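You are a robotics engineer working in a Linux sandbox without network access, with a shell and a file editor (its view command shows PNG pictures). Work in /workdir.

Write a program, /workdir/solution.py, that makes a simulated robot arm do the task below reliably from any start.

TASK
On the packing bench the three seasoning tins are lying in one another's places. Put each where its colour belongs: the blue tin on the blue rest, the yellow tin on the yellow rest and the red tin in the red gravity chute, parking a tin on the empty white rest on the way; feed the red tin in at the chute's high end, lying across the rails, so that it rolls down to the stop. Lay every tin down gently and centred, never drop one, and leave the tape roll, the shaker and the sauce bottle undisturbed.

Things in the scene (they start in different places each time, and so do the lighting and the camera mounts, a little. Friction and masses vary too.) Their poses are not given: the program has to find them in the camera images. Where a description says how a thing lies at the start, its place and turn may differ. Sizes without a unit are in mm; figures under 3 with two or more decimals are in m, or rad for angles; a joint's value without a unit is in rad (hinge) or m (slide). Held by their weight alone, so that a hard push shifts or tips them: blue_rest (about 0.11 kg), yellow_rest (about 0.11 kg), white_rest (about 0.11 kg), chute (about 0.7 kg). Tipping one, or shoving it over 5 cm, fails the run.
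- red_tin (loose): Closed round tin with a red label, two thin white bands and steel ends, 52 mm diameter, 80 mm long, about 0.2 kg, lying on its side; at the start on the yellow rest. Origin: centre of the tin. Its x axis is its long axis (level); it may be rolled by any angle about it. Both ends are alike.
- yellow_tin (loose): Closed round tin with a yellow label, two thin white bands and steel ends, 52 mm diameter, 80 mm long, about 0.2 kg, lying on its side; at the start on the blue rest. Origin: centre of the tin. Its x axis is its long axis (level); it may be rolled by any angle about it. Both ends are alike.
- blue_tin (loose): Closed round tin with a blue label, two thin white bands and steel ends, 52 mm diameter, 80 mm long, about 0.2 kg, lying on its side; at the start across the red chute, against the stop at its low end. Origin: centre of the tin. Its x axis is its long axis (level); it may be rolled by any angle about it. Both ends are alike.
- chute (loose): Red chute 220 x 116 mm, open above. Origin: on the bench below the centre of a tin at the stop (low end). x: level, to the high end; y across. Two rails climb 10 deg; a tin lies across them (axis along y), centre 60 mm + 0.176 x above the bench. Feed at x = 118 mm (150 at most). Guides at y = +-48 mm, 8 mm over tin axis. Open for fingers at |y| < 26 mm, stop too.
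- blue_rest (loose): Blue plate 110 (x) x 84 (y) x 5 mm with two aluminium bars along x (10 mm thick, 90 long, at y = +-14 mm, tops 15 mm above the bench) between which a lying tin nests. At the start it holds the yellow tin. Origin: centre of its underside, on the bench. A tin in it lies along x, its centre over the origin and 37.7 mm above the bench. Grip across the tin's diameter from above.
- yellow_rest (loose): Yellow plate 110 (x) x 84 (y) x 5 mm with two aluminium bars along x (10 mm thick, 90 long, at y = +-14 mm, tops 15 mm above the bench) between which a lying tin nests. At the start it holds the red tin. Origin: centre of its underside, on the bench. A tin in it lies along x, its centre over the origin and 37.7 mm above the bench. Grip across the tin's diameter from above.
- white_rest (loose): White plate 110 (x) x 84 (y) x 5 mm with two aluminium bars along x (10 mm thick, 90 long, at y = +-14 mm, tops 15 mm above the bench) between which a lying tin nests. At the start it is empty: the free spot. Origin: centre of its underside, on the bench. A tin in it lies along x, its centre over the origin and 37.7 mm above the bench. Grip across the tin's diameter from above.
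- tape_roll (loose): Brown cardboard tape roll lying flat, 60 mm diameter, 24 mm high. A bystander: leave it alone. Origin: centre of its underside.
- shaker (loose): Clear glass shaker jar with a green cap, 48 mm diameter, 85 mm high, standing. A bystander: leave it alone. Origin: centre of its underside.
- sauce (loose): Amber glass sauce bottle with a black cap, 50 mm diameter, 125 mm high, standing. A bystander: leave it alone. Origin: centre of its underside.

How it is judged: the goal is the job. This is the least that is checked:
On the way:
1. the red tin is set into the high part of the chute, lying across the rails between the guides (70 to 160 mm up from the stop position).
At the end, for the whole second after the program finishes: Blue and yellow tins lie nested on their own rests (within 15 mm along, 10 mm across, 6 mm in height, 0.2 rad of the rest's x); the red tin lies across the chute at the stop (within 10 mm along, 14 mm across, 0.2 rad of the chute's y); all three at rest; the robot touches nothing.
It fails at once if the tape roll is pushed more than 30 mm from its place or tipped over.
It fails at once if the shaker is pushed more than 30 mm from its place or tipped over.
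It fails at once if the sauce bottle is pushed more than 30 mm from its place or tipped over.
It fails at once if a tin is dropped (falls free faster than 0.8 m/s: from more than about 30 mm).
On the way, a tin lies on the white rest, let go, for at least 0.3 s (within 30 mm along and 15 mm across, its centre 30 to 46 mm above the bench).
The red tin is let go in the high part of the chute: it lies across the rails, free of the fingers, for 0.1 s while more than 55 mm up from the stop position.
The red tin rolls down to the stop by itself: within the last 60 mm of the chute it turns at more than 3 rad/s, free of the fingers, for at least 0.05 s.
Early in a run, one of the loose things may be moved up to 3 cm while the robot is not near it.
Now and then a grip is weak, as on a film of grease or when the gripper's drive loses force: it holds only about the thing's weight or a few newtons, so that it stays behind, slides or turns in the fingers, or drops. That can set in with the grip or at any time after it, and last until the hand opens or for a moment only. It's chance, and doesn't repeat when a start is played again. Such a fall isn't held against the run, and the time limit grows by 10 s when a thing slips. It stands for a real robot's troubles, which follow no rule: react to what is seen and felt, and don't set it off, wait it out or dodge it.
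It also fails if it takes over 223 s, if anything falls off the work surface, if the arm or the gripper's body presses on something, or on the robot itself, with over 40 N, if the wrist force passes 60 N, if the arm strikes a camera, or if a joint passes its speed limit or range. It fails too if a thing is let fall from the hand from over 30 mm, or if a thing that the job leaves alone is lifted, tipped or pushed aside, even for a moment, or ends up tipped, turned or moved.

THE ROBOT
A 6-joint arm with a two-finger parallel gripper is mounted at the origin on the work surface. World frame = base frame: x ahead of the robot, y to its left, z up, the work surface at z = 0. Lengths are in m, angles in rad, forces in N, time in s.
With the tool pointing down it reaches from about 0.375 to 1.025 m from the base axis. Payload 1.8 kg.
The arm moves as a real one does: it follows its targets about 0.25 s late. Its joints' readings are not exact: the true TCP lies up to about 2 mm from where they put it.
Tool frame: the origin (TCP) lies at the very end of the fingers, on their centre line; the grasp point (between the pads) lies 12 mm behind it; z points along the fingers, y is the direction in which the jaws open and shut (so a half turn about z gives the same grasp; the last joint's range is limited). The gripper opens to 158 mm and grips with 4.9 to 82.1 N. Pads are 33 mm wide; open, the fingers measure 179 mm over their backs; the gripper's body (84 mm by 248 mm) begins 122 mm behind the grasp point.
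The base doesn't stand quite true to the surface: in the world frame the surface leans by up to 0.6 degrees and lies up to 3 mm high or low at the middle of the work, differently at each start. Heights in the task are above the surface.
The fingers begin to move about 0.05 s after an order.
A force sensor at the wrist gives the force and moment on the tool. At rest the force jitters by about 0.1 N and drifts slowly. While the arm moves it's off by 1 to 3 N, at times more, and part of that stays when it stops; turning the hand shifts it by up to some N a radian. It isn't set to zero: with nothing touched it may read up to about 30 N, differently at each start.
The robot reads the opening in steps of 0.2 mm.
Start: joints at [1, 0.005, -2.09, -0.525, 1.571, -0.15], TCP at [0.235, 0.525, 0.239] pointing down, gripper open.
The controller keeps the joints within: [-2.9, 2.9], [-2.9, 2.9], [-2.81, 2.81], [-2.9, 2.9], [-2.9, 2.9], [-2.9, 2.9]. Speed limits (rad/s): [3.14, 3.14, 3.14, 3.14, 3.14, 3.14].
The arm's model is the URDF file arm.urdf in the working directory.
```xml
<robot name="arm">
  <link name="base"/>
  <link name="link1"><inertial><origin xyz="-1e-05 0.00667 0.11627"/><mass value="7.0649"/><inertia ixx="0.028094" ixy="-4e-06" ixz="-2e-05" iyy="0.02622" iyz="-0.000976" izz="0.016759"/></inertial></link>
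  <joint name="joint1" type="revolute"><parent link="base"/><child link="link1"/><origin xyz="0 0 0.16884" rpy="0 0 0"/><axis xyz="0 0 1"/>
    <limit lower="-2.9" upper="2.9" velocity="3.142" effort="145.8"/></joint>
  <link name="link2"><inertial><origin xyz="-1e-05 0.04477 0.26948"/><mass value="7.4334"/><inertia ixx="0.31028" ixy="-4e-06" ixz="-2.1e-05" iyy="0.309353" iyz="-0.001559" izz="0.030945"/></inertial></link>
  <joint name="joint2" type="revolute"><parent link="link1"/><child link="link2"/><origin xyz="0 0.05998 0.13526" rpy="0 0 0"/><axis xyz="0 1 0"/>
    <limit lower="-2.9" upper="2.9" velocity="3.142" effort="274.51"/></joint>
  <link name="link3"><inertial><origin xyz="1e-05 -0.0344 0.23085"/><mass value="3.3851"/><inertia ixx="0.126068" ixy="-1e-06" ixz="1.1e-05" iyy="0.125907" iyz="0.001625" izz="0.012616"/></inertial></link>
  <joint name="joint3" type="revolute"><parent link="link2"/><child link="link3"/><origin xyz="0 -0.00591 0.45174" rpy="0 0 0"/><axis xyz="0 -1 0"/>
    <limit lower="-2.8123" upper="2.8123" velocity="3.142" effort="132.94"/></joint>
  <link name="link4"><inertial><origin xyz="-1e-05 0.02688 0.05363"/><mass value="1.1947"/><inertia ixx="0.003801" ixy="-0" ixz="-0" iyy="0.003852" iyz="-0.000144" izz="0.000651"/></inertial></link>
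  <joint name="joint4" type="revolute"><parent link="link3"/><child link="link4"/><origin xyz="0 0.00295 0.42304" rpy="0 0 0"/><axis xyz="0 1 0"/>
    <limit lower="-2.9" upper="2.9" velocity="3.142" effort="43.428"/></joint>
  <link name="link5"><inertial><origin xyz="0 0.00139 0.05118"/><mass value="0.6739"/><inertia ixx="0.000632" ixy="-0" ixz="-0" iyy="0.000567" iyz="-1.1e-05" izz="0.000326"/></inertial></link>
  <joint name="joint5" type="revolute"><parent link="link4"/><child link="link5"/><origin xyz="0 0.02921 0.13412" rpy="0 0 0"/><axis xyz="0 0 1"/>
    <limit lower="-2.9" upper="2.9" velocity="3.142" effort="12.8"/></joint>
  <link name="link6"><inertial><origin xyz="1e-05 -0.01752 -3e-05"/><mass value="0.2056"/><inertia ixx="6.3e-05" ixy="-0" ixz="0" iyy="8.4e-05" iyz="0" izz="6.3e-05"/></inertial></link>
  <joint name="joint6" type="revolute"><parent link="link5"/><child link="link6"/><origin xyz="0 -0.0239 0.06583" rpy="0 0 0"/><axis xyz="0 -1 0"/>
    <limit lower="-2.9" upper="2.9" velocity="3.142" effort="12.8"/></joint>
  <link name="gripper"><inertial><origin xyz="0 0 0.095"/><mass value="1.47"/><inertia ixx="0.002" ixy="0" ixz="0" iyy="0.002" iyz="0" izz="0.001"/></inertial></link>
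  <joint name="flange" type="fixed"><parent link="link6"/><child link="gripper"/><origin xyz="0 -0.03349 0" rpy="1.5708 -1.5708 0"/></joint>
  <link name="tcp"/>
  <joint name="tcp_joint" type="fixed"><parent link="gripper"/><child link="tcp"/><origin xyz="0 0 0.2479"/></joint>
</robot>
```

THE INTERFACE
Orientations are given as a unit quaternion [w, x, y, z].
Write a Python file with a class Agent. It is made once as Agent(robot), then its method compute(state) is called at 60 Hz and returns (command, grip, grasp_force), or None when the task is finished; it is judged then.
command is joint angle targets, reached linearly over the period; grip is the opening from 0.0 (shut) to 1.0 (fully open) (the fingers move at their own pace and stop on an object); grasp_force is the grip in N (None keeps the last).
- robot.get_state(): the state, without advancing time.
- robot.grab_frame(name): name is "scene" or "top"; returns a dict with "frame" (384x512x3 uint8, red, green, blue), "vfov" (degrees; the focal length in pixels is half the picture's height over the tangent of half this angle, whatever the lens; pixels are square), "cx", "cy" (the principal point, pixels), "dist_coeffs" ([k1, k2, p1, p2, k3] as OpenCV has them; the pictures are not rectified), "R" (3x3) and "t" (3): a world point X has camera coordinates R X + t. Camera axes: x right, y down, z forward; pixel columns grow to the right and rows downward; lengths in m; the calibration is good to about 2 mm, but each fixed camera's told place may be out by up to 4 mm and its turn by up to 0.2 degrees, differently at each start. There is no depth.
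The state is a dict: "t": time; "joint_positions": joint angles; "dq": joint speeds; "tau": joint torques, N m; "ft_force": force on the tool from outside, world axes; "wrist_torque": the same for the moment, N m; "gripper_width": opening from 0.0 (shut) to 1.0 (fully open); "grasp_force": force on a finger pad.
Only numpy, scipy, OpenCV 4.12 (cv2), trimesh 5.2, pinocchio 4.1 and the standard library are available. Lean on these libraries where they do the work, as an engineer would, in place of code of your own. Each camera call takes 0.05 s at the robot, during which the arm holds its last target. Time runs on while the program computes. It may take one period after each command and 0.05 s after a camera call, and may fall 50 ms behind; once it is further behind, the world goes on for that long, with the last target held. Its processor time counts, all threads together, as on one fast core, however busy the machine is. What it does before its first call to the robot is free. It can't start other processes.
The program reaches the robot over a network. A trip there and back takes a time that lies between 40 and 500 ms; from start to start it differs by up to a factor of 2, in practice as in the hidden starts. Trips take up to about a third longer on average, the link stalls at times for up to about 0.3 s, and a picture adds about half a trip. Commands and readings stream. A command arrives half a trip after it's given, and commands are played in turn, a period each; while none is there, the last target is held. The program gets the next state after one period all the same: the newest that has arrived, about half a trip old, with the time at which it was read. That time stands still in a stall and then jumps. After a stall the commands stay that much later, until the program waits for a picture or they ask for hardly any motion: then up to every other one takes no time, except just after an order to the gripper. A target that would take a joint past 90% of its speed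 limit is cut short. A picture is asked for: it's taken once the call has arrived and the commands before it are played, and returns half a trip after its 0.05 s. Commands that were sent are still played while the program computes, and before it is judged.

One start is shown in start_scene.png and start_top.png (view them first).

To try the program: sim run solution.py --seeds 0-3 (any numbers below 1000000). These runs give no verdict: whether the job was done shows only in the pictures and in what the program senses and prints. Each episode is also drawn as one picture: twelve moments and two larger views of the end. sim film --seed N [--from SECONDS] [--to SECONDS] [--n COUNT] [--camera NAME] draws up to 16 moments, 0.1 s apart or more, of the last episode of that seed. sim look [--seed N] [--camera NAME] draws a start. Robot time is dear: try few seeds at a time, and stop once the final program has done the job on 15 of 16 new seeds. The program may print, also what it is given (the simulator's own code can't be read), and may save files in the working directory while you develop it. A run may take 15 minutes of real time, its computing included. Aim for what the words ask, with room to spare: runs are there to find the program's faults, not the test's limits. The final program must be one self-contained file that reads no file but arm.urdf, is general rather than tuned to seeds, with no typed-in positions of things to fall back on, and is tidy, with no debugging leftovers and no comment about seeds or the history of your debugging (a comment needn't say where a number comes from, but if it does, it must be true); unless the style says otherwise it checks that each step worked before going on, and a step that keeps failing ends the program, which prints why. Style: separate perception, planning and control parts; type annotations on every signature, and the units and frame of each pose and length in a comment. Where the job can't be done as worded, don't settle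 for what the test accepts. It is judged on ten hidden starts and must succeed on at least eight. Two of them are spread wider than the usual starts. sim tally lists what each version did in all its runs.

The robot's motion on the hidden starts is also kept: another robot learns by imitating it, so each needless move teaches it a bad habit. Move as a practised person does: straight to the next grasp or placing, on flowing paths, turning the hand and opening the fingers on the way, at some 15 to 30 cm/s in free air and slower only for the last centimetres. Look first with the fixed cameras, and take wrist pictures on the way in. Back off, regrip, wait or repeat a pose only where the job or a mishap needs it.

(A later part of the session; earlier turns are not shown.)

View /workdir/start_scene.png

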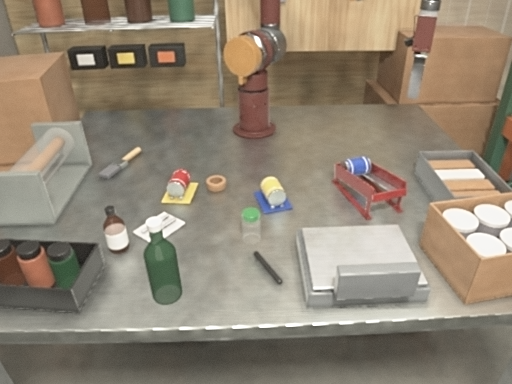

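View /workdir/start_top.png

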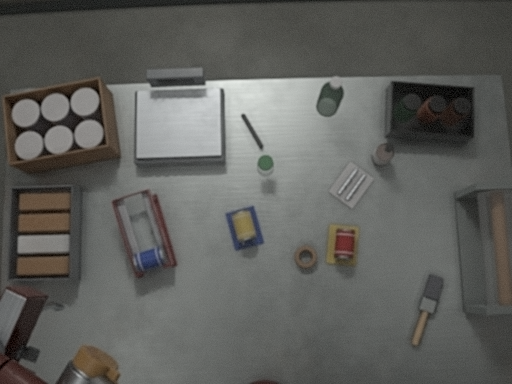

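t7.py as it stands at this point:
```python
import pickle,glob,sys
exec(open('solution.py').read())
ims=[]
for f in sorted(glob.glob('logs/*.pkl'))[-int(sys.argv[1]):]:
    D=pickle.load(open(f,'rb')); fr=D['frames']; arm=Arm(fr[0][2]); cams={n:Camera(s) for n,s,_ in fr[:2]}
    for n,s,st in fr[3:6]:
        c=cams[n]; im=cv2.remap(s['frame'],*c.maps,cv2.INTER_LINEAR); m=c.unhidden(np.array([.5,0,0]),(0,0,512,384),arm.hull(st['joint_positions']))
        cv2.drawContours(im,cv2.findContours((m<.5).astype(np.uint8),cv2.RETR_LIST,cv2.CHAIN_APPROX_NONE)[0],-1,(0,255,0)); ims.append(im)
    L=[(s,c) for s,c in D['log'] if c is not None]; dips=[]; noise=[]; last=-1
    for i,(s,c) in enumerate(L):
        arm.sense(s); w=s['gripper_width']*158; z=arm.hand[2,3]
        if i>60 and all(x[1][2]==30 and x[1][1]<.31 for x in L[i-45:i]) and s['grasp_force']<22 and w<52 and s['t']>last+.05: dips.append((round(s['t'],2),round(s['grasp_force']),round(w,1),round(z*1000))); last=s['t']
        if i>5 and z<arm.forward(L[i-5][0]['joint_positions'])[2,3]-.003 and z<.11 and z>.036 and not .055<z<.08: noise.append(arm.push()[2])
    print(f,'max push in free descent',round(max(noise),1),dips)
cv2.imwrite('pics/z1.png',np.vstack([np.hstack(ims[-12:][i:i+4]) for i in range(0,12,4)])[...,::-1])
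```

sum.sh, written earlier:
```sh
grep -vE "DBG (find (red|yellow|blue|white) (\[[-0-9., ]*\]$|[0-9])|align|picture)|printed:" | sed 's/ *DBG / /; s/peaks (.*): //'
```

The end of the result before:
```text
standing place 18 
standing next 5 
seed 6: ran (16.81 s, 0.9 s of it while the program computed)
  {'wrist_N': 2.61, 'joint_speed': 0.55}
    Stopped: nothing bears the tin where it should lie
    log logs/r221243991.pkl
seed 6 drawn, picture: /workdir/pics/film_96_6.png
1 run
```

```bash
cd /workdir; python t7.py 4 | tail -1 | cut -c1-250; sim run s0.py --seeds 6 | grep -vE "DBG +(update|side|white)" | sh sum.sh
```

```text
logs/r221243991.pkl max push in free descent 1.4 [(6.8, 8, 51.8, 29), (6.87, 7, 51.8, 29), (6.93, 7, 51.8, 29), (7.01, 7, 51.8, 29), (7.08, 7, 51.8, 29), (7.14, 7, 51.8, 29), (7.21, 7, 51.8, 29), (7.28, 7, 51.8, 29), (7.33, 7, 51.8, 29), (7.42, 7, 51
seed 6: ran (57.64 s, 1.62 s of it while the program computed)
  {'wrist_N': 11.04, 'joint_speed': 0.76}
 down t=11.52 dz meas 2.9 cmd -0.3 push [ 0.3 -0.2  2.3]
 find red [ 813.8 -498.8   30.3] axis [-0.2  0.9 -0.2] misfit 0.40 score 0.21
 find red [626.6  96.3  41.6] axis [ 0.  0. -1.] misfit 0.09 score 0.69
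 find red [ 818.7 -508.    50.8] axis [ 0.1  0.2 -1. ] misfit 0.48 score 0.14
 find red [ 814.8 -500.8   31.4] axis [-0.3  0.9 -0.3] misfit 0.38 score 0.21
 find red [626.1  96.7  40.8] axis [ 0.  0. -1.] misfit 0.09 score 0.65
 find red [ 818.1 -507.9   49.8] axis [ 0.1  0.2 -1. ] misfit 0.48 score 0.14
 down t=27.03 dz meas 4.1 cmd 0.8 push [-0.5 -0.1  1.7]
 down t=35.27 dz meas 1.4 cmd -1.0 push [-0.3  0.3  1.8]
 down t=45.35 dz meas -0.3 cmd -3.3 push [-0.2  0.5  1.6]
 held red [ -1.1   1.2   0.9 -29. ] misfit 0.14
 down t=54.24 dz meas 0.3 cmd -2.9 push [-0.8 -0.1  1.7]
    All three tins are in place
    log logs/r221342725.pkl
seed 6 drawn, picture: /workdir/pics/film_97_6.png
1 run
Traceback (most recent call last):
  File "/workdir/t7.py", line 15, in <module>
    cv2.imwrite('pics/z1.png',np.vstack([np.hstack(ims[-12:][i:i+4]) for i in range(0,12,4)])[...,::-1])
                                         ~~~~~~~~~^^^^^^^^^^^^^^^^^^
ValueError: need at least one array to concatenate
```

```bash
cd /workdir; wc -l solution.py; awk 'length>120{print FILENAME": "FNR": "length}' solution.py; sed -n '/^# Perception: what lies where/,/^# Planning/p' solution.py
```

```bash
cd /workdir; sed -n '/^# Planning/,/^# The job/p' solution.py
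```

```bash
cd /workdir; sed -n '/^# The job/,$p' solution.py
```

```text
1331 solution.py
solution.py: 427: 130
solution.py: 525: 129
solution.py: 571: 126
solution.py: 603: 129
solution.py: 631: 123
solution.py: 660: 121
solution.py: 669: 127
solution.py: 774: 123
solution.py: 826: 124
solution.py: 986: 134
solution.py: 1017: 134
solution.py: 1246: 124
solution.py: 1308: 127
# Perception: what lies where
# ======================================================================================

START_TINS = {CHUTE: "blue", "yellow": "red", "blue": "yellow"}  # station: the tin it starts with
NUDGE_PIXELS = 15  # how far around its last place a station is sought


def slid(pose: Array, x: float, y: float = 0.0, turn: float = 0.0) -> Array:
    """A pose moved along its own x and y (m) and turned about its own z (rad)."""
    return pose @ pose_of((x, y, 0), (0, 0, turn))


def gap(first: Array, second: Array) -> float:
    """Distance (m) between the origins of two poses."""
    return float(np.linalg.norm(first[:3, 3] - second[:3, 3]))


@dataclass
class Tin:
    """What is known of a tin. With neither a station nor a loose pose it is held, or lost."""
    station: str | None = None
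    offset: float = 0.0           # m from the seat, along its own axis
    loose: Array | None = None    # its pose when it lies outside the stations
    clutter: Array | None = None  # world points (m) of whatever stands around the loose tin


class World:
    """Poses of the bench, the stations and the tins, kept up to date from pictures."""

    def __init__(self, top: View, scene: View) -> None:
        self.top_camera = top.camera
        self.bench = np.eye(4)  # origin on the surface, z along its normal
        self.tins = {colour: Tin(station) for station, colour in START_TINS.items()}
        self.stations = {name: self._find_loaded(top, name) for name in START_TINS}
        for name in START_TINS:
            self._accept(name, *self._measure(top, name))
        self.stations[SPARE] = self._find_spare(top, scene)
        self.in_side_view = self._align(top, scene)  # stations that the scene camera shows well
        for name in self.stations:
            self._accept(name, *self._measure(top, name))

    def tin_in(self, station: str) -> str | None:
        """Colour of the tin that lies in a station."""
        return next((colour for colour, tin in self.tins.items() if tin.station == station), None)

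    def tin_pose(self, colour: str) -> Array | None:
        """Pose of a tin, unless it is held or lost."""
        tin = self.tins[colour]
        return slid(self.stations[tin.station] @ seat(tin.station), tin.offset) if tin.station else tin.loose

    def height(self, pose: Array) -> float:
        """Height (m) of a pose's origin above the bench."""
        return float((pose[:3, 3] - self.bench[:3, 3]) @ self.bench[:3, 2])

    def drawing(self, station: str, pose: Array | None = None, slide: float = 0.0) -> Drawing:
        """A station with its tin, optionally at another pose and with the tin slid along (m)."""
        pose = self.stations[station] if pose is None else pose
        drawing = [(STATION_SHAPES[station], pose)]
        if colour := self.tin_in(station):
            drawing.append((TIN_SHAPES[colour], slid(pose @ seat(station), self.tins[colour].offset + slide)))
        return drawing

    def things(self, but_station: str | None = None, but_tin: str | None = None) -> Drawing:
        """Everything whose pose is known, but for a station with its tin, or a tin."""
        left_out = (but_tin, but_station and self.tin_in(but_station))
        return ([(STATION_SHAPES[name], pose) for name, pose in self.stations.items() if name != but_station]
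                + [(TIN_SHAPES[colour], pose) for colour in COLOURS
                   if colour not in left_out and (pose := self.tin_pose(colour)) is not None])

    def shows(self, view: View, station: str) -> bool:
        """Whether a view is fit to judge a station by."""
        usable = view.camera is self.top_camera or station in self.in_side_view
        return usable and view.visible(self.drawing(station)) > 0.7

    def update(self, view: View, station: str) -> None:
        """Follow a station and its tin if the view shows them; a tin that is gone becomes lost.
        The scene camera, which is the less exact, only reports clear moves."""
        if not self.shows(view, station):
            return
        old, from_above = self.stations[station], view.camera is self.top_camera
        found = self._match(view, station, np.linspace(-0.2, 0.2, 5), NUDGE_PIXELS)
        if found.score > max(0.4, self._match(view, station, np.zeros(1), 1).score + 0.05):
            self.stations[station] = found.pose
        pose, slide, misfit = self._measure(view, station)
        moved = True
        if not from_above:
            shift, across = (pose - old)[:3, 3], view.camera.across(old[:3, 3])
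            moved = misfit < 0.25 and (abs(shift @ across) > 0.004 or gap(pose, old) > 0.008)
            slide *= abs(slide) > 0.008
        self.stations[station] = old
        if moved:
            self._accept(station, pose, slide, misfit)
        colour = self.tin_in(station)
        if colour and presence(view, colour, self.tin_pose(colour), self.things(but_tin=colour)) < (0.65 if from_above else 0.4):
            self.tins[colour] = Tin()

    def check_left_behind(self, view: View, colour: str, before: Tin) -> None:
        """Take a tin that the fingers lost to be still seated as `before`, if the view clearly says so."""
        if self.shows(view, before.station):
            self.tins[colour] = before
            pose, slide, misfit = self._measure(view, before.station)
            seen = presence(view, colour, self.tin_pose(colour), self.things(but_tin=colour))
            if gap(pose, self.stations[before.station]) > 0.008 or abs(slide) > 0.008 or misfit > 0.25 or seen < 0.7:
                self.tins[colour] = Tin()

    def check_hold(self, view: View, colour: str, hand: Array, hold: Array) -> Array:
        """Look at the held tin from the side. Where the hand is seen beside its known pose `hand`, the
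        cameras are wrong and all poses are corrected. Returns `hold`, the tin's pose in the tool
        frame, corrected for sliding, sinking and tilting."""
        sight = hand[:3, 3] - view.camera.pose[:3, 3]
        across = view.camera.across(hand[:3, 3])
        near = -np.sign(sight @ hand[:3, 1])
        fingers = [Part(finger(near, 2 * TIN_RADIUS, 0.07), None, 3),
                   Part(box((-0.0165, 0.0165), (-near * TIN_RADIUS,), (-0.045, 0)), "red", 1)]  # the far pad

        def in_hand(values: Array) -> Array:
            return hold @ pose_of((values[1], 0, values[2]), (0, values[3], 0))

        def draw(values: Array) -> Drawing:
            seen = pose_of(values[0] * across) @ hand
            return [(TIN_SHAPES[colour], seen @ in_hand(values)), (fingers, seen)]

        values, misfit = fit([view], draw, (0.001, 0.001, 0.001, 0.03), self.things(), rounds=12)
        if misfit > 0.45 or abs(values[0]) > 0.010:
            return hold
        correction = pose_of(-values[0] * across)
        self.bench = correction @ self.bench
        self.stations = {name: correction @ pose for name, pose in self.stations.items()}
        for camera in (view.camera, self.top_camera):
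            camera.pose = correction @ camera.pose
        return in_hand(values * (np.abs(values) > (0, 0, 0.005, 0.22)))  # small sinks and tilts are noise

    def find_tin(self, top: View, scene: View, colour: str) -> Tin:
        """Seek a tin everywhere: in the free stations, and lying or standing elsewhere."""
        others, shape = self.things(but_tin=colour), TIN_SHAPES[colour]
        level = self.bench[2, 3] + TIN_RADIUS
        free = [name for name in self.stations if self.tin_in(name) in (None, colour)]
        guesses = [self.stations[name] @ seat(name) for name in free]
        for point in blobs(top, colour, level, others):
            match = next(sweep(top, lambda pose: [(shape, pose)], pose_of(point), np.arange(0, np.pi, 0.2), 10, taken=others))
            guesses += [match.pose] * (match.score > 0.2)
        for point in blobs(scene, colour, self.bench[2, 3] + TIN_LENGTH / 2, others):
            guesses.append(pose_of(point, (0, np.pi / 2, 0)))
        best, best_score = None, 0.4
        for guess in guesses:
            if top.visible([(shape, guess)]) < 0.7 or max(presence(view, colour, guess, others)
                                                          for view in (top, scene)) < 0.25:
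                continue

            def moved(values: Array, guess: Array = guess) -> Array:
                return pose_of(values[:3]) @ guess @ pose_of(rotvec=(0, *values[3:]))

            values, misfit = fit([top, scene], lambda values: [(shape, moved(values))],
                                 (0.001, 0.001, 0.001, 0.03, 0.03), others, rounds=12)
            pose = moved(values)
            standing = abs(pose[2, 0]) > 0.5  # much the rarer way to land
            score = min(presence(top, colour, pose, others), 1.0) * (1 - misfit) - 0.1 * standing
            if score > best_score and TIN_RADIUS - 0.010 < self.height(pose) < TALLEST_THING + TIN_RADIUS:
                best, best_score = pose, score
        if best is None:
            return Tin()
        for name in free:
            local = np.linalg.inv(self.stations[name] @ seat(name)) @ best
            if np.all(np.abs(local[:3, 3]) < (0.025, 0.007, 0.007)) and abs(local[0, 0]) > np.cos(0.2):
                return Tin(name, local[0, 3])
        return Tin(loose=best, clutter=clutter_around(top, best, self.bench[2, 3]))

    def _find_loaded(self, view: View, station: str) -> Array:
        """Pose of a station, sought at each patch that has the colour of its tin."""
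        to_seat = pose_of(seat(station)[:3, 3])
        turns = np.arange(0, 2 * np.pi if station == CHUTE else np.pi, 0.2)
        matches = [next(sweep(view, lambda pose: self.drawing(station, pose @ np.linalg.inv(to_seat)), pose_of(point), turns, 6))
                   for point in blobs(view, START_TINS[station], to_seat[2, 3])]
        best = max(matches, key=lambda match: match.score, default=None)
        if best is None or best.score < 0.2:
            raise JobError(f"the {station} station with its tin is not in the top picture")
        return best.pose @ np.linalg.inv(to_seat)

    def _find_spare(self, top: View, scene: View) -> Array:
        """Pose of the empty white rest: the place within reach that best shows its edges to both
        cameras and its plain plate to the top one."""
        def search(view: View, pose: Array, turns: Array, radius: int, taken: Drawing = ()) -> Iterator[Match]:
            return sweep(view, lambda turned: self.drawing(SPARE, turned), pose, turns, radius, True, taken)

        middle = pose_of(top.camera.point_at((top.camera.width / 2, top.camera.height / 2), 0.0))
        rough = search(top, middle, np.arange(0, np.pi, np.pi / 16), top.camera.width * 2 // 5, self.things())
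        candidates = []
        for guess in islice((match for match in rough if in_reach(match.pose[:3, 3])), 8):
            above = next(search(top, guess.pose, np.linspace(-0.15, 0.15, 7), 4))
            side = next(search(scene, above.pose, np.zeros(1), 6))
            candidates.append(Match(above.score * plainness(top, above.pose) + side.score / 2, above.pose))
        best = max(candidates, key=lambda match: match.score)
        if best.score < 0.4:
            raise JobError("the white rest is not in the pictures")
        return best.pose

    def _match(self, view: View, station: str, turns: Array, radius: int) -> Match:
        """Template search around a station's last pose."""
        by_edges = station == SPARE and not self.tin_in(SPARE)
        return next(sweep(view, lambda pose: self.drawing(station, pose), self.stations[station], turns, radius, by_edges))

    def _measure(self, view: View, station: str) -> tuple[Array, float, float]:
        """A station's pose in one view, how far its tin has slid (m), and the misfit (0 to 1)."""
        pose = self.stations[station]
        if station == SPARE and not self.tin_in(SPARE):
            match = self._match(view, station, np.linspace(-0.15, 0.15, 7), 6)
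            return match.pose, 0.0, (1 - match.score) / 2
        values, misfit = fit([view], lambda values: self.drawing(station, slid(pose, *values[:3]), values[3]),
                             (0.001, 0.001, 0.01, 0.001), self.things(but_station=station))
        if station == SPARE:  # only the tin has colour, so the rest keeps its place along the bars
            return slid(pose, 0, values[1]), values[0] + values[3], misfit
        return slid(pose, *values[:3]), values[3], misfit

    def _accept(self, station: str, pose: Array, slide: float, misfit: float) -> None:
        """Take over a station's measured pose and its tin's slide (m) if the fit is good."""
        if misfit < 0.35:
            self.stations[station] = pose
            if colour := self.tin_in(station):
                self.tins[colour].offset += slide

    def _align(self, top: View, scene: View) -> set[str]:
        """Correct both cameras and the bench, within their stated errors, so that the two views agree
        on the stations. Returns the stations that the scene camera shows well."""
        names = list(self.stations)
        middles = {name: np.array((0.07, 0, 0.045) if name == CHUTE else (0, 0, 0.01)) for name in names}  # m
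        points = np.array([carry(self.stations[name], middles[name]) for name in names])
        sides = [self._measure(scene, name) for name in names]
        side_points = np.array([carry(side[0], middles[name]) for name, side in zip(names, sides)])
        good = np.array([side[2] < 0.25 and scene.visible(self.drawing(name)) > 0.8 for name, side in zip(names, sides)])
        cameras = (top.camera, scene.camera)
        pixels = (top.camera.project(points), scene.camera.project(side_points))
        weights = (np.full((len(names), 1), 1 / 0.4), good[:, None] / 0.6)  # 1 / pixel
        spreads = np.r_[np.tile(np.repeat((0.0023, 0.0018), 3), 2), 0.0017, 0.005, 0.005]  # m and rad
        centre = np.r_[points[:, :2].mean(0), 0]

        def corrected(unknowns: Array) -> tuple[list[Array], Array, Array]:
            errors = unknowns[:15] * spreads
            mounts = [camera.pose @ pose_of(error[:3], error[3:]) for camera, error in zip(cameras, errors[:12].reshape(2, 6))]
            bench = pose_of(centre + (0, 0, errors[12]), (*errors[13:], 0)) @ pose_of(-centre)
            return mounts, bench, np.c_[unknowns[15:].reshape(-1, 2) * 0.005, np.zeros(len(names))]

        def residuals(unknowns: Array) -> Array:
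            mounts, bench, shifts = corrected(unknowns)
            misses = [(camera.project(carry(bench, points + shifts), mount) - seen) * weight
                      for camera, mount, seen, weight in zip(cameras, mounts, pixels, weights)]
            return np.r_[np.ravel(misses), unknowns[:15]]

        solution = least_squares(residuals, np.zeros(15 + 2 * len(names)), loss="soft_l1", f_scale=2.0, xtol=1e-3)
        (top.camera.pose, scene.camera.pose), bench, shifts = corrected(solution.x)
        self.bench = bench @ pose_of(centre)
        for name, shift in zip(names, shifts):
            self.stations[name] = bench @ pose_of(shift) @ self.stations[name]
        agreed = np.abs(solution.fun[:-15].reshape(2, -1, 2)[1]).max(1) < 1.5
        return {name for name, shown, alike in zip(names, good, agreed) if shown and (alike or name == CHUTE)}


# ======================================================================================
# Planning
```

```text
# Planning
# ======================================================================================

RATE = 60.0                         # Hz
CLEARANCE = TALLEST_THING + 0.025   # m above the bench, for the lowest point of hand and load
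CORNER = 0.070                      # m before and after a corner over which a path bends
CRUISE_SPEED = 0.28                 # m/s
ACCELERATION = 0.8                  # m/s^2
TURN_LEVER = 0.16                   # m of path that one rad of turning counts for
GRASP_DEPTH = PAD_DEPTH + 0.002     # m from the tin's axis down to the TCP
FINGER_GAP = 0.014                  # m between each open finger and the tin
HALF_TURN = pose_of(rotvec=(0, 0, np.pi))
UPSIDE_DOWN = pose_of(rotvec=(np.pi, 0, 0))


@dataclass(frozen=True)
class Move:
    """Take a tin to a station."""
    colour: str
    station: str


@dataclass(frozen=True)
class Grasp:
    """A way to take a tin."""
    hand: Array   # TCP pose
    width: float  # m between the pads when they hold it


def next_move(world: World, fed: bool, parked: bool) -> Move | None:
    """The next transfer, or None when all is in place. `fed` says that the red tin has been fed into
    the chute, and `parked` that a tin has lain on the white rest."""
    def settled(colour: str) -> bool:
        tin = world.tins[colour]
        return tin.station == colour and abs(tin.offset) < 0.011 and (fed or colour != CHUTE)

    waiting = sorted((colour for colour in COLOURS if not settled(colour)),
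                     key=lambda colour: (world.tins[colour].station is not None, world.tins[colour].station != CHUTE))
    if not waiting:
        return None
    for colour in waiting if parked or world.tin_in(SPARE) else ():
        if world.tin_in(colour) in (None, colour):
            return Move(colour, colour)
        if world.tins[colour].station is None:
            break
    return Move(waiting[0], free_rest(world))


def free_rest(world: World) -> str:
    """An empty rest, the white one if possible."""
    for name in (SPARE, "yellow", "blue"):
        if world.tin_in(name) is None:
            return name
    raise JobError("no rest is free to park a tin on")


def grasps(world: World, colour: str) -> list[Grasp]:
    """Ways to take a tin, the best first."""
    tin, pose = world.tins[colour], world.tin_pose(colour)
    reach_in = UPSIDE_DOWN @ pose_of((0, 0, GRASP_DEPTH))
    if tin.station == CHUTE:  # through the middle of the stop; a little uphill, where the tin can give way
        return [Grasp(world.stations[CHUTE] @ seat(CHUTE, 0.003) @ reach_in, 2 * TIN_RADIUS)]
    if tin.station:
        return [Grasp(pose @ reach_in, 2 * TIN_RADIUS)]
    reach_in = UPSIDE_DOWN @ pose_of((0, 0, PAD_DEPTH - 0.002))
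    centre, axis = pose[:3, 3], pose[:3, 0]
    if not in_reach(centre):
        raise JobError(f"the {colour} tin has rolled out of reach")
    if abs(axis[2]) > 0.8:  # standing: take it at a slant, so that the opposite slant lays it down
        heading = np.arctan2(centre[1], centre[0])
        options = [Grasp(pose_of(centre, (0, 0, heading + turn)) @ pose_of(rotvec=(0, -np.pi / 4, 0)) @ reach_in,
                         2 * TIN_RADIUS) for turn in (np.pi / 2, -np.pi / 2, np.pi)]
    else:
        lying = pose_of(centre, (0, 0, np.arctan2(axis[1], axis[0]))) @ pose_of(rotvec=(0, -np.arcsin(axis[2]), 0))
        options = [Grasp(lying @ reach_in, 2 * TIN_RADIUS), Grasp(slid(lying, 0, 0, np.pi / 2) @ reach_in, TIN_LENGTH)]
        options += [Grasp(slid(lying, along) @ reach_in, 2 * TIN_RADIUS) for along in (-0.02, 0.02)]
    return sorted(options, key=lambda grasp: (obstructed(grasp, world.things(but_tin=colour)),
                                              crowding(grasp, tin.clutter) // 15))


def crowding(grasp: Grasp, clutter: Array) -> int:
    """How many clutter points (m, world) lie under or close to the open fingers of a grasp."""
    offsets = clutter - grasp.hand[:3, 3]
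    jaws = grasp.hand[:3, 1]
    outward, sideways = np.abs(offsets @ jaws), np.abs(offsets @ np.cross(jaws, (0, 0, 1)))
    return int(((outward > grasp.width / 2) & (outward < grasp.width / 2 + FINGER_GAP + 0.020) & (sideways < 0.022)).sum())


def obstructed(grasp: Grasp, things: Drawing) -> bool:
    """Whether the open fingers of a grasp would meet a part of the things."""
    fingers = [finger(side, grasp.width + 2 * FINGER_GAP, 0.09) for side in (-1, 1)]
    samples = carry(grasp.hand, np.vstack([
        np.stack(np.meshgrid(*np.linspace(corners.min(0), corners.max(0), 12).T), -1).reshape(-1, 3)
        for corners in fingers]))
    for shape, pose in (thing for thing in things if gap(thing[1], grasp.hand) < 0.3):
        local = carry(np.linalg.inv(pose), samples)
        for part in shape:
            faces = ConvexHull(part.corners).equations
            if (local @ faces[:, :3].T + faces[:, 3]).max(1).min() < 0.003:
                return True
    return False


def hold_of(hand: Array, tin: Array, width: float) -> Array:
    """Pose of a tin in the tool frame once the jaws have closed on it and squared it up. The tin's
    z is chosen to point back toward the wrist."""
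    local = np.linalg.inv(hand) @ tin
    axis = np.array([0.0, 1, 0]) if width == TIN_LENGTH else local[:3, 0] * (1, 0, 1)
    axis /= np.linalg.norm(axis)
    side = np.cross((0, 0, -1), axis)
    side /= np.linalg.norm(side)
    hold = pose_of(local[:3, 3] * (1, 0, 1))
    hold[:3, :3] = np.c_[axis, side, np.cross(axis, side)]
    return hold


def raised(pose: Array, height: float) -> Array:
    """A pose moved straight up by `height` (m)."""
    return pose_of((0, 0, height)) @ pose


def angle_between(first: Array, second: Array) -> float:
    """Angle (rad) of the turn from one pose to another."""
    return float(np.linalg.norm(pin.log3(first[:3, :3].T @ second[:3, :3])))


def route(start: Array, goal: Array, level: float) -> Array:
    """Points (m, world) about 1 mm apart: up to the world z `level` (m), across and down, with
    rounded corners. A goal about above or below the start is reached directly."""
    first, last = start[:3, 3], goal[:3, 3]
    apart, drop = np.linalg.norm((last - first)[:2]), first[2] - last[2]
    if angle_between(start, goal) < 0.15 and apart < max(0.004, 0.25 * abs(drop)):
        between = [np.r_[last[:2], first[2] - drop / 4]] if drop > 0.04 else []  # line up early
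    else:
        between = [np.r_[end[:2], level] for end in (first, last) if end[2] < level - 0.003][:2 if apart > 0.001 else 1]
        middle = (first + last)[:2] / 2
        if apart > 0.3 and np.linalg.norm(middle) < REACH[0]:  # keep the elbow from folding up
            between.insert(int(first[2] < level - 0.003), np.r_[middle * (REACH[0] + 0.02) / np.linalg.norm(middle), level])
    corners = [first, *between, last]
    points, along = [first], np.linspace(0, 1, 40)[:, None]
    for index in range(1, len(corners) - 1):
        corner, legs = corners[index], []
        for other in (index - 1, index + 1):
            length = np.linalg.norm(corners[other] - corner)
            room = length if other in (0, len(corners) - 1) else length / 2
            legs.append(corner + (corners[other] - corner) * min(CORNER, room) / length)
        points.extend((1 - along) ** 2 * legs[0] + 2 * along * (1 - along) * corner + along ** 2 * legs[1])
    points = np.array(points + [last])
    travelled = np.r_[0, np.cumsum(np.linalg.norm(np.diff(points, axis=0), axis=1))]
    even = np.linspace(0, travelled[-1], int(travelled[-1] * 1000) + 20)
    return np.column_stack([np.interp(even, travelled, coordinate) for coordinate in points.T])


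def slowing(final_speed: float, distance: float = 0.0) -> Callable[[Array], Array]:
    """A speed limit that falls smoothly to `final_speed` (m/s), kept over the last `distance` (m)."""
    return lambda left: final_speed + 4.0 * np.maximum(left - distance, 0)


def trajectory(start: Array, goal: Array, level: float, speed_limit: Callable[[Array], Array] | None = None) -> Array:
    """TCP poses, one per period, along the route; the hand turns while it is aloft.
    `speed_limit` maps the distance still to go (m) to a speed (m/s)."""
    points = route(start, goal, level)
    lengths = np.linalg.norm(np.diff(points, axis=0), axis=1)
    aloft = np.clip((points[1:, 2] - level + 0.05) / 0.04, 0, 1)
    turning = np.r_[0, np.cumsum(lengths * aloft + 1e-9)]
    turning /= turning[-1]
    turning = turning ** 2 * (3 - 2 * turning)
    effort = np.hypot(lengths, TURN_LEVER * angle_between(start, goal) * np.diff(turning)) + 1e-9
    speeds = np.full(len(points), CRUISE_SPEED)
    if speed_limit:
        speeds = np.minimum(speeds, speed_limit(np.r_[np.cumsum(lengths[::-1])[::-1], 0]))
    speeds[[0, -1]] = 0
    for index in range(1, len(speeds)):
        speeds[index] = min(speeds[index], np.sqrt(speeds[index - 1] ** 2 + 2 * ACCELERATION * effort[index - 1]))
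    for index in range(len(speeds) - 2, -1, -1):
        speeds[index] = min(speeds[index], np.sqrt(speeds[index + 1] ** 2 + 2 * ACCELERATION * effort[index]))
    times = np.r_[0, np.cumsum(2 * effort / (speeds[1:] + speeds[:-1]))]
    ticks = np.arange(-3, times[-1] * RATE + 5) / RATE
    samples = np.column_stack([np.interp(ticks, times, values) for values in (*points.T, turning)])
    samples = uniform_filter1d(samples, 9, axis=0, mode="nearest")
    poses = np.tile(np.eye(4), (len(ticks), 1, 1))
    poses[:, :3, 3] = samples[:, :3]
    poses[:, :3, :3] = Slerp([0, 1], Rotation.from_matrix([start[:3, :3], goal[:3, :3]]))(
        np.clip(samples[:, 3], 0, 1)).as_matrix()
    return poses


def easiest(options: Iterable[Array], start: Array, level: float, feasible: Callable[[Array], bool]) -> Array:
    """Of some hand poses, the one that takes the least turning from `start` among those whose
    trajectory by way of the world z `level` (m) is feasible."""
    for goal in sorted(options, key=lambda option: angle_between(start, option)):
        if feasible(trajectory(start, goal, level)):
            return goal
    raise JobError(f"the arm cannot get to {np.round(goal[:3, 3], 3)}")


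def lookouts(hand: Array, spot: Array, level: float) -> list[Array]:
    """Hand poses above the world z `level` (m), the nearer to `hand` first, in which the arm is to one
    side of the pose `spot` as the top camera sees it."""
    hand_bearing, spot_bearing = (np.arctan2(pose[1, 3], pose[0, 3]) for pose in (hand, spot))
    bearings = sorted((spot_bearing + 0.7, spot_bearing - 0.7),
                      key=lambda bearing: abs(bearing - hand_bearing) + abs(bearing) / 2)
    twist = np.arctan2(hand[0, 1], -hand[1, 1]) - hand_bearing  # rad, of the jaws against the arm
    return [pose_of(rotvec=(0, 0, np.clip(bearing, -1.1, 1.2))) @ pose_of((0.48, 0, level + 0.06), (0, 0, twist))
            @ UPSIDE_DOWN for bearing in bearings]


# ======================================================================================
# Control
# ======================================================================================

LEAD = 0.11          # s by which joint targets run ahead, against the arm's lag
HOLD_FORCE = 30.0    # N, while carrying
SOFT_FORCE = 10.0    # N, while setting down, so that the tin gives in the fingers
SQUEEZE = 0.005      # m by which the fingers are ordered inside a tin, so that they stay apart if it drops

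LINK_BOXES = (  # joint, then x, y and z extents (m, in that joint's frame) that enclose a link as pictures show it
    (2, (-0.06, 0.06), (-0.01, 0.14), (0.0, 0.45)),
    (3, (-0.055, 0.055), (-0.09, 0.145), (-0.055, 0.055)),
    (3, (-0.04, 0.04), (-0.095, -0.015), (0.0, 0.42)),
    (4, (-0.042, 0.042), (-0.105, 0.068), (-0.042, 0.042)),
    (5, (-0.04, 0.04), (-0.04, 0.04), (-0.13, 0.06)),
    (6, (-0.035, 0.035), (-0.04, 0.09), (-0.035, 0.035)),
)

Command = tuple[Array, float, float]
Steps = Generator[Command, None, Any]


class Arm:
    """Kinematics, and the stream of joint and gripper targets."""

    def __init__(self, state: dict[str, Any]) -> None:
        self.model = pin.buildModelFromUrdf("arm.urdf")
        self.data = self.model.createData()
        self.tcp = self.model.getFrameId("tcp")
        self.state = state
        self.forces: deque[Array] = deque([np.array(state["ft_force"])], maxlen=50)  # N, world axes
        self.joints = np.array(state["joint_positions"])  # rad, the last target
        self.target = self.forward(self.joints)            # TCP pose of that target
        self.opening = FULL_OPENING                        # m, as ordered
        self.grip_force = HOLD_FORCE

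    def sense(self, state: dict[str, Any]) -> None:
        """Take in the newest state."""
        if state["t"] > self.state["t"]:
            self.forces.append(np.array(state["ft_force"]))
        self.state = state

    @property
    def hand(self) -> Array:
        """Measured TCP pose."""
        return self.forward(np.asarray(self.state["joint_positions"]))

    @property
    def width(self) -> float:
        """Measured opening (m)."""
        return self.state["gripper_width"] * FULL_OPENING

    def push(self) -> Array:
        """Force (N, world axes) that has come onto the tool lately."""
        forces = np.array(self.forces)
        return forces[-2:].mean(0) - np.median(forces, axis=0)

    def forward(self, joints: Array) -> Array:
        """TCP pose at the joint angles (rad)."""
        pin.framesForwardKinematics(self.model, self.data, joints)
        return self.data.oMf[self.tcp].homogeneous

    def inverse(self, pose: Array, near: Array, periods: int = 1) -> Array | None:
        """Joint angles (rad) that put the TCP at a pose, or None if they are out of range or cannot be
        reached from `near` (rad) in that many periods."""
        joints = near
        for _ in range(3):
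            now = self.forward(joints)
            error = np.r_[pose[:3, 3] - now[:3, 3], pin.log3(pose[:3, :3] @ now[:3, :3].T)]
            jacobian = pin.computeFrameJacobian(self.model, self.data, joints, self.tcp, pin.LOCAL_WORLD_ALIGNED)
            joints = joints + np.linalg.solve(jacobian.T @ jacobian + 1e-5 * np.eye(6), jacobian.T @ error)
        in_range = np.all(np.abs(joints) < self.model.upperPositionLimit - 0.025)
        in_time = np.all(np.abs(joints - near) < 0.88 * self.model.velocityLimit * periods / RATE)
        return joints if in_range and in_time else None

    def can_follow(self, poses: Array) -> bool:
        """Whether the joints can keep up with TCP poses, one per period, with range to spare in the wrist."""
        joints = self.joints
        for pose in poses[::5]:
            joints = self.inverse(pose, joints, 5)
            if joints is None:
                return False
        return bool(abs(joints[5]) < 2.7)

    def hull(self, joints: Array) -> list[Array]:
        """Corners (m, world) of convex pieces that enclose the arm and the hand at the joint angles (rad)."""
        hand = self.forward(joints)
        pieces = [carry(self.data.oMi[joint].homogeneous, box(*extents)) for joint, *extents in LINK_BOXES]
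        pieces.append(carry(hand, box((-0.047, 0.047), (-0.129, 0.129), (-0.25, -0.125))))
        for side in (-1, 1):
            pieces.append(carry(hand, box((-0.018, 0.018), (side * self.width / 2, side * (self.width / 2 + 0.02)), (-0.13, -0.045))))
        return pieces

    def step(self, pose: Array | None = None) -> Command:
        """One period's command, toward a TCP pose or holding still."""
        before = self.joints
        if pose is not None:
            joints = self.inverse(pose, before)
            if joints is None:
                raise JobError(f"the arm cannot follow its path at {np.round(pose[:3, 3], 3)}")
            self.joints, self.target = joints, pose
        return self.joints + (self.joints - before) * LEAD * RATE, self.opening / FULL_OPENING, self.grip_force

    def wait(self, seconds: float, until: Callable[[], bool] = lambda: False) -> Steps:
        """Hold still for a time at most; returns whether the condition came true."""
        for _ in range(round(seconds * RATE)):
            if until():
                return True
            yield self.step()
        return until()

    def follow(self, poses: Array, stop: Callable[[], bool] = lambda: False,
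               give_up: Callable[[], bool] = lambda: False) -> Steps:
        """Stream TCP poses. `stop` halts at once and `give_up` brakes along the path; returns whether
        either cut the motion short."""
        for index, pose in enumerate(poses):
            if stop():
                return True
            if give_up():
                for ahead in np.cumsum(np.linspace(1, 0, 12)):
                    whole, part = divmod(min(index - 1 + ahead, len(poses) - 1.001), 1)
                    yield self.step(pin.SE3.Interpolate(pin.SE3(poses[int(whole)]), pin.SE3(poses[int(whole) + 1]), part).homogeneous)
                return True
            yield self.step(pose)
        return False


# ======================================================================================
# The job
```

```text
# The job
# ======================================================================================

HOVER = 0.105        # m above a grasp or placing, where a last look is taken
SETTLED_TIME = 9.0   # s from the start after which things are taken to stay where they are seen
FEED_GAP = 0.017     # m between each finger and the tin when it is let go in the chute
MAX_MISHAPS = 6
MAX_ROUNDS = 24      # transfers and searches


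class Mishap(Exception):
    """A step did not work, but may be tried again."""


class Askew(Exception):
    """The tin is held in a way that will not fit into the chute."""


class Job:
    """Looks, decides and acts until the tins are sorted."""

    def __init__(self, robot: Any, arm: Arm) -> None:
        self.robot, self.arm = robot, arm
        self.cameras: dict[str, Camera] = {}
        self.world = World(self.picture("top"), self.picture("scene"))
        self.unchecked = set(self.world.stations)  # stations seen only in the first pictures
        self.stale = set(self.world.stations)      # stations that may have shifted since they were seen
        self.fed = False                           # the red tin has been let go at the feed
        self.parked = False                        # a tin has been let go on the white rest
        self.last_seen = {colour: self.world.tin_pose(colour) for colour in COLOURS}  # where to seek a lost tin
        self.blocked = dict.fromkeys(COLOURS, 0)   # how many grasps of a tin have met something

    @property
    def level(self) -> float:
        """World z (m) of the empty hand's TCP while it travels."""
        return self.world.bench[2, 3] + CLEARANCE

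    def run(self) -> Steps:
        """The whole job."""
        mishaps = 0
        for _ in range(MAX_ROUNDS):
            lost = [colour for colour in COLOURS if self.world.tin_pose(colour) is None]
            if lost:
                yield from self.seek(lost[0])
            elif move := next_move(self.world, self.fed, self.parked):
                try:
                    yield from self.transfer(move)
                except Mishap as mishap:
                    mishaps += 1
                    print(f"{self.arm.state['t']:.1f} s, {move.colour} tin: {mishap}")
                    if mishaps > MAX_MISHAPS:
                        raise JobError(f"too many failed steps, the last: {mishap}") from None
            elif (yield from self.finish()):
                return
        raise JobError("the tins do not stay where they are put")

    def picture(self, name: str) -> View:
        """Take a picture; the arm stands still meanwhile."""
        shot = self.robot.grab_frame(name)
        self.arm.sense(self.robot.get_state())
        if name not in self.cameras:
            self.cameras[name] = Camera(shot)
        return View(self.cameras[name], shot["frame"], self.arm.hull(self.arm.joints))

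    def refresh(self, view: View, stations: Iterable[str]) -> None:
        """Update those of the stations that the view shows."""
        for name in sorted(stations):
            if self.world.shows(view, name):
                self.world.update(view, name)
                self.unchecked.discard(name)
                if view.camera is self.cameras["top"] and self.arm.state["t"] > SETTLED_TIME:
                    self.stale.discard(name)

    def look_ahead(self, station: str | None, busy: str | None) -> None:
        """While the fingers work in the station `busy`, check on the next one if it may have shifted:
        from above, unless the arm is in the way."""
        if station in self.stale - {busy}:
            hidden = self.cameras["top"].visible(self.world.drawing(station), self.arm.hull(self.arm.joints)) < 0.7
            view = self.picture("scene" if hidden and station in self.world.in_side_view else "top")
            self.refresh(view, self.stale - {busy})
        self.stale |= {busy} - {None}

    def transfer(self, move: Move) -> Steps:
        """Pick a tin up and put it down."""
        arm, world = self.arm, self.world
        grasp = yield from self.reach(move.colour)
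        if grasp.width == TIN_LENGTH and move.station == CHUTE:  # fingers on its ends don't fit between the guides
            move = Move(move.colour, free_rest(world))
        before, hold = world.tins[move.colour], hold_of(grasp.hand, world.tin_pose(move.colour), grasp.width)
        yield from self.grip(move, grasp.width)
        try:
            excess = yield from self.deliver(move, hold, grasp.width)
        except Askew as reason:
            print(f"{arm.state['t']:.1f} s, {move.colour} tin: {reason}; putting it on a rest to grip it anew")
            move = Move(move.colour, free_rest(world))
            excess = yield from self.deliver(move, hold, grasp.width)
        if excess is None:
            arm.opening = grasp.width + 2 * FINGER_GAP
            yield arm.step()
            if before.station in world.in_side_view and gap(arm.target, grasp.hand) < 0.2:
                world.check_left_behind(self.picture("scene"), move.colour, before)
            raise Mishap("it slipped out of the fingers")
        yield from self.release(move, grasp.width)
        if not -0.0055 < excess < 0.010:
            world.tins[move.colour] = Tin()
            raise Mishap("it did not come down at the height of its seat")

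    def reach(self, colour: str) -> Steps:
        """Bring the open fingers around a tin; returns the grasp."""
        arm, world = self.arm, self.world
        source = world.tins[colour].station

        def choose() -> Grasp:
            options = grasps(world, colour)
            option = options[self.blocked[colour] % len(options)]
            hand = easiest((option.hand, option.hand @ HALF_TURN), arm.target, self.level, arm.can_follow)
            return Grasp(hand, option.width)

        grasp = choose()
        arm.grip_force = HOLD_FORCE
        if source in self.unchecked:
            yield from self.travel(raised(grasp.hand, HOVER), grasp.width)
            self.refresh(self.picture("scene"), [source])
            if world.tin_pose(colour) is None:
                raise Mishap("it is no longer in its place")
            grasp = choose()

        def bumped() -> bool:
            return gap(arm.hand, grasp.hand) < 0.07 and arm.push()[2] > (8 if source else 5)

        approach = slowing(0.03) if source else slowing(0.016, 0.055)
        if (yield from self.travel(grasp.hand, grasp.width, approach, bumped)):
            yield from arm.follow(trajectory(arm.target, raised(grasp.hand, HOVER), self.level))
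            self.blocked[colour] += 1
            world.tins[colour] = Tin()
            raise Mishap("the fingers met something on the way in")
        yield from arm.wait(0.15)
        return grasp

    def travel(self, goal: Array, width: float, speed_limit: Callable[[Array], Array] | None = None,
               stop: Callable[[], bool] = lambda: False) -> Steps:
        """Move the empty hand to a pose, readying the fingers for a tin of `width` (m) once they are
        clear of the last one; returns whether `stop` cut the motion short."""
        poses = trajectory(self.arm.target, goal, self.level, speed_limit)
        clear = np.argmax(poses[:, 2, 3] > self.level - 0.04)
        yield from self.arm.follow(poses[:clear])
        self.arm.opening = width + 2 * FINGER_GAP
        return (yield from self.arm.follow(poses[clear:], stop))

    def grip(self, move: Move, width: float) -> Steps:
        """Close the fingers on a tin of `width` (m) and make sure that they hold it."""
        arm, world = self.arm, self.world
        arm.opening = width - SQUEEZE
        yield arm.step()
        self.look_ahead(move.station, world.tins[move.colour].station)

        def on_tin() -> bool:
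            return abs(arm.width - width) < SQUEEZE / 2

        yield from arm.wait(1.5, lambda: arm.width < width + SQUEEZE / 2)
        if not (yield from arm.wait(0.4, lambda: on_tin() and arm.state["grasp_force"] > HOLD_FORCE / 2)):
            if not on_tin():
                world.tins[move.colour] = Tin()
            yield from self.open_fingers(width, FINGER_GAP)
            raise Mishap("the fingers got no firm hold")
        world.tins[move.colour] = Tin()
        self.blocked[move.colour] = 0
        self.fed &= move.colour != CHUTE

    def deliver(self, move: Move, hold: Array, width: float) -> Steps:
        """Carry the held tin, of `width` (m) and with the pose `hold` in the tool frame, to a station
        and lower it until it is borne. Returns how far (m) above the expected height that was, or None
        if it left the fingers."""
        arm, world = self.arm, self.world
        level = self.level + TIN_RADIUS - GRASP_DEPTH

        def aim() -> Array:
            spot = world.stations[move.station] @ seat(move.station, CHUTE_FEED)
            options = [spot @ turn @ np.linalg.inv(hold) for turn in (np.eye(4), HALF_TURN)]
            return easiest(options, arm.target, level, arm.can_follow)

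        def lost() -> bool:
            if arm.width < width - 0.7 * SQUEEZE:
                return True
            self.last_seen[move.colour] = arm.hand
            return False

        for _ in range(2):
            if move.station == CHUTE or move.station in self.unchecked:
                yield from arm.follow(trajectory(arm.target, raised(aim(), HOVER), level), give_up=lost)
                if (yield from arm.wait(0.25, lost)):
                    return None
                view = self.picture("scene")
                self.refresh(view, [move.station])
                if move.station == CHUTE and not lost():
                    hold = world.check_hold(view, move.colour, arm.hand, hold)
                    if abs(hold[2, 0]) > np.sin(0.45):
                        raise Askew("it hangs aslant in the fingers")
            hand = aim()
            yield from self.lower(hand, level, lost)
            high = arm.hand[2, 3] - hand[2, 3] > 0.012
            if high and move.station != CHUTE and not lost():
                yield from self.level_out(hand, lost)
            if lost():
                return None
            if not high or move.station != CHUTE:
                return arm.hand[2, 3] - hand[2, 3]
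            arm.grip_force = HOLD_FORCE
        raise Askew("it keeps meeting the chute's guides")

    def lower(self, hand: Array, level: float, lost: Callable[[], bool]) -> Steps:
        """Go by way of the world z `level` (m) to a hand pose, and creep on until the tin touches."""
        arm = self.arm
        overrun = 0.014  # m past the expected height at which to give up

        def touching() -> bool:
            if gap(arm.target, hand) < 0.04 and arm.state["grasp_force"] > 0.7 * HOLD_FORCE:
                arm.grip_force = SOFT_FORCE
            left = gap(arm.hand, hand)
            return left < 0.06 and arm.push()[2] > (1.5 if left < 0.007 or arm.hand[2, 3] < hand[2, 3] else 4.5)

        poses = trajectory(arm.target, raised(hand, -overrun), level, slowing(0.005, overrun + 0.0025))
        if not ((yield from arm.follow(poses, touching, lost)) or (yield from arm.wait(0.8, lambda: touching() or lost()))):
            raise JobError("nothing bears the tin where it should lie")

    def level_out(self, hand: Array, lost: Callable[[], bool]) -> Steps:
        """Ease a tin that has tilted in the fingers down toward the hand pose, until it lies flat."""
        arm = self.arm
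        unloaded = np.median(arm.forces, axis=0)[2]  # N
        if arm.target[2, 3] > hand[2, 3]:
            yield from arm.follow(trajectory(arm.target, hand, self.level, slowing(0.01, 0.06)),
                                  lambda: lost() or arm.state["ft_force"][2] - unloaded > 12)
        yield from arm.wait(0.6, lost)

    def release(self, move: Move, width: float) -> Steps:
        """Let go of a tin of `width` (m) that lies in its station."""
        world = self.world
        world.tins[move.colour] = Tin(move.station)
        self.fed |= move.colour == move.station == CHUTE
        self.parked |= move.station == SPARE
        following = next_move(world, self.fed, self.parked)
        yield from self.open_fingers(width, FEED_GAP if move.station == CHUTE else FINGER_GAP, lambda: self.look_ahead(
            following and world.tins[following.colour].station, move.station))

    def open_fingers(self, width: float, room: float, meanwhile: Callable[[], None] = lambda: None) -> Steps:
        """Open to `room` (m) on each side of a tin of `width` (m), and see that the fingers do."""
        arm = self.arm
        arm.opening = width + 2 * room
        yield arm.step()
        meanwhile()
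        if not (yield from arm.wait(2.0, lambda: arm.width > width + 0.004)):
            raise JobError("the fingers do not open")

    def seek(self, colour: str) -> Steps:
        """Move the arm out of the top view and find a tin, once it has come to rest."""
        arm, world = self.arm, self.world
        for pose in lookouts(arm.target, self.last_seen[colour], self.level):
            yield from arm.follow(trajectory(arm.target, pose, self.level))
            yield from arm.wait(0.2)
            before, misses = None, 0
            for _ in range(15):
                top, scene = self.picture("top"), self.picture("scene")
                world.tins[colour] = Tin()
                self.refresh(top, world.stations)
                world.tins[colour] = tin = world.find_tin(top, scene, colour)
                now = world.tin_pose(colour)
                if tin.station:
                    self.parked |= tin.station == SPARE
                    self.refresh(top, [tin.station])
                    return
                if now is not None and before is not None and gap(now, before) < 0.003:
                    return
                before, misses = now, misses + (now is None)
                if misses == 2:
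                    break
        raise JobError(f"the {colour} tin is nowhere to be seen at rest")

    def finish(self) -> Steps:
        """Lift the hand clear and check the result; returns whether all is in place."""
        arm, world = self.arm, self.world
        if arm.target[2, 3] < self.level - 0.01:
            yield from arm.follow(trajectory(arm.target, raised(arm.target, self.level - arm.target[2, 3]), self.level))
        if stations := self.stale & world.in_side_view - {SPARE}:
            self.refresh(self.picture("scene"), stations)
        return all(tin.station == colour for colour, tin in world.tins.items()) and not next_move(world, self.fed, self.parked)


class Agent:
    """Runs the job one period at a time."""

    def __init__(self, robot: Any) -> None:
        self.robot = robot
        self.arm: Arm | None = None
        self.steps = self.work()

    def work(self) -> Steps:
        """The job's commands; says why if it has to stop."""
        try:
            yield from Job(self.robot, self.arm).run()
            print("All three tins are in place")
        except JobError as error:
            print(f"Stopped: {error}")

    def compute(self, state: dict[str, Any]) -> Command | None:
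        """The next command, or None when the job has ended."""
        self.arm = self.arm or Arm(state)
        self.arm.sense(state)
        return next(self.steps, None)
```

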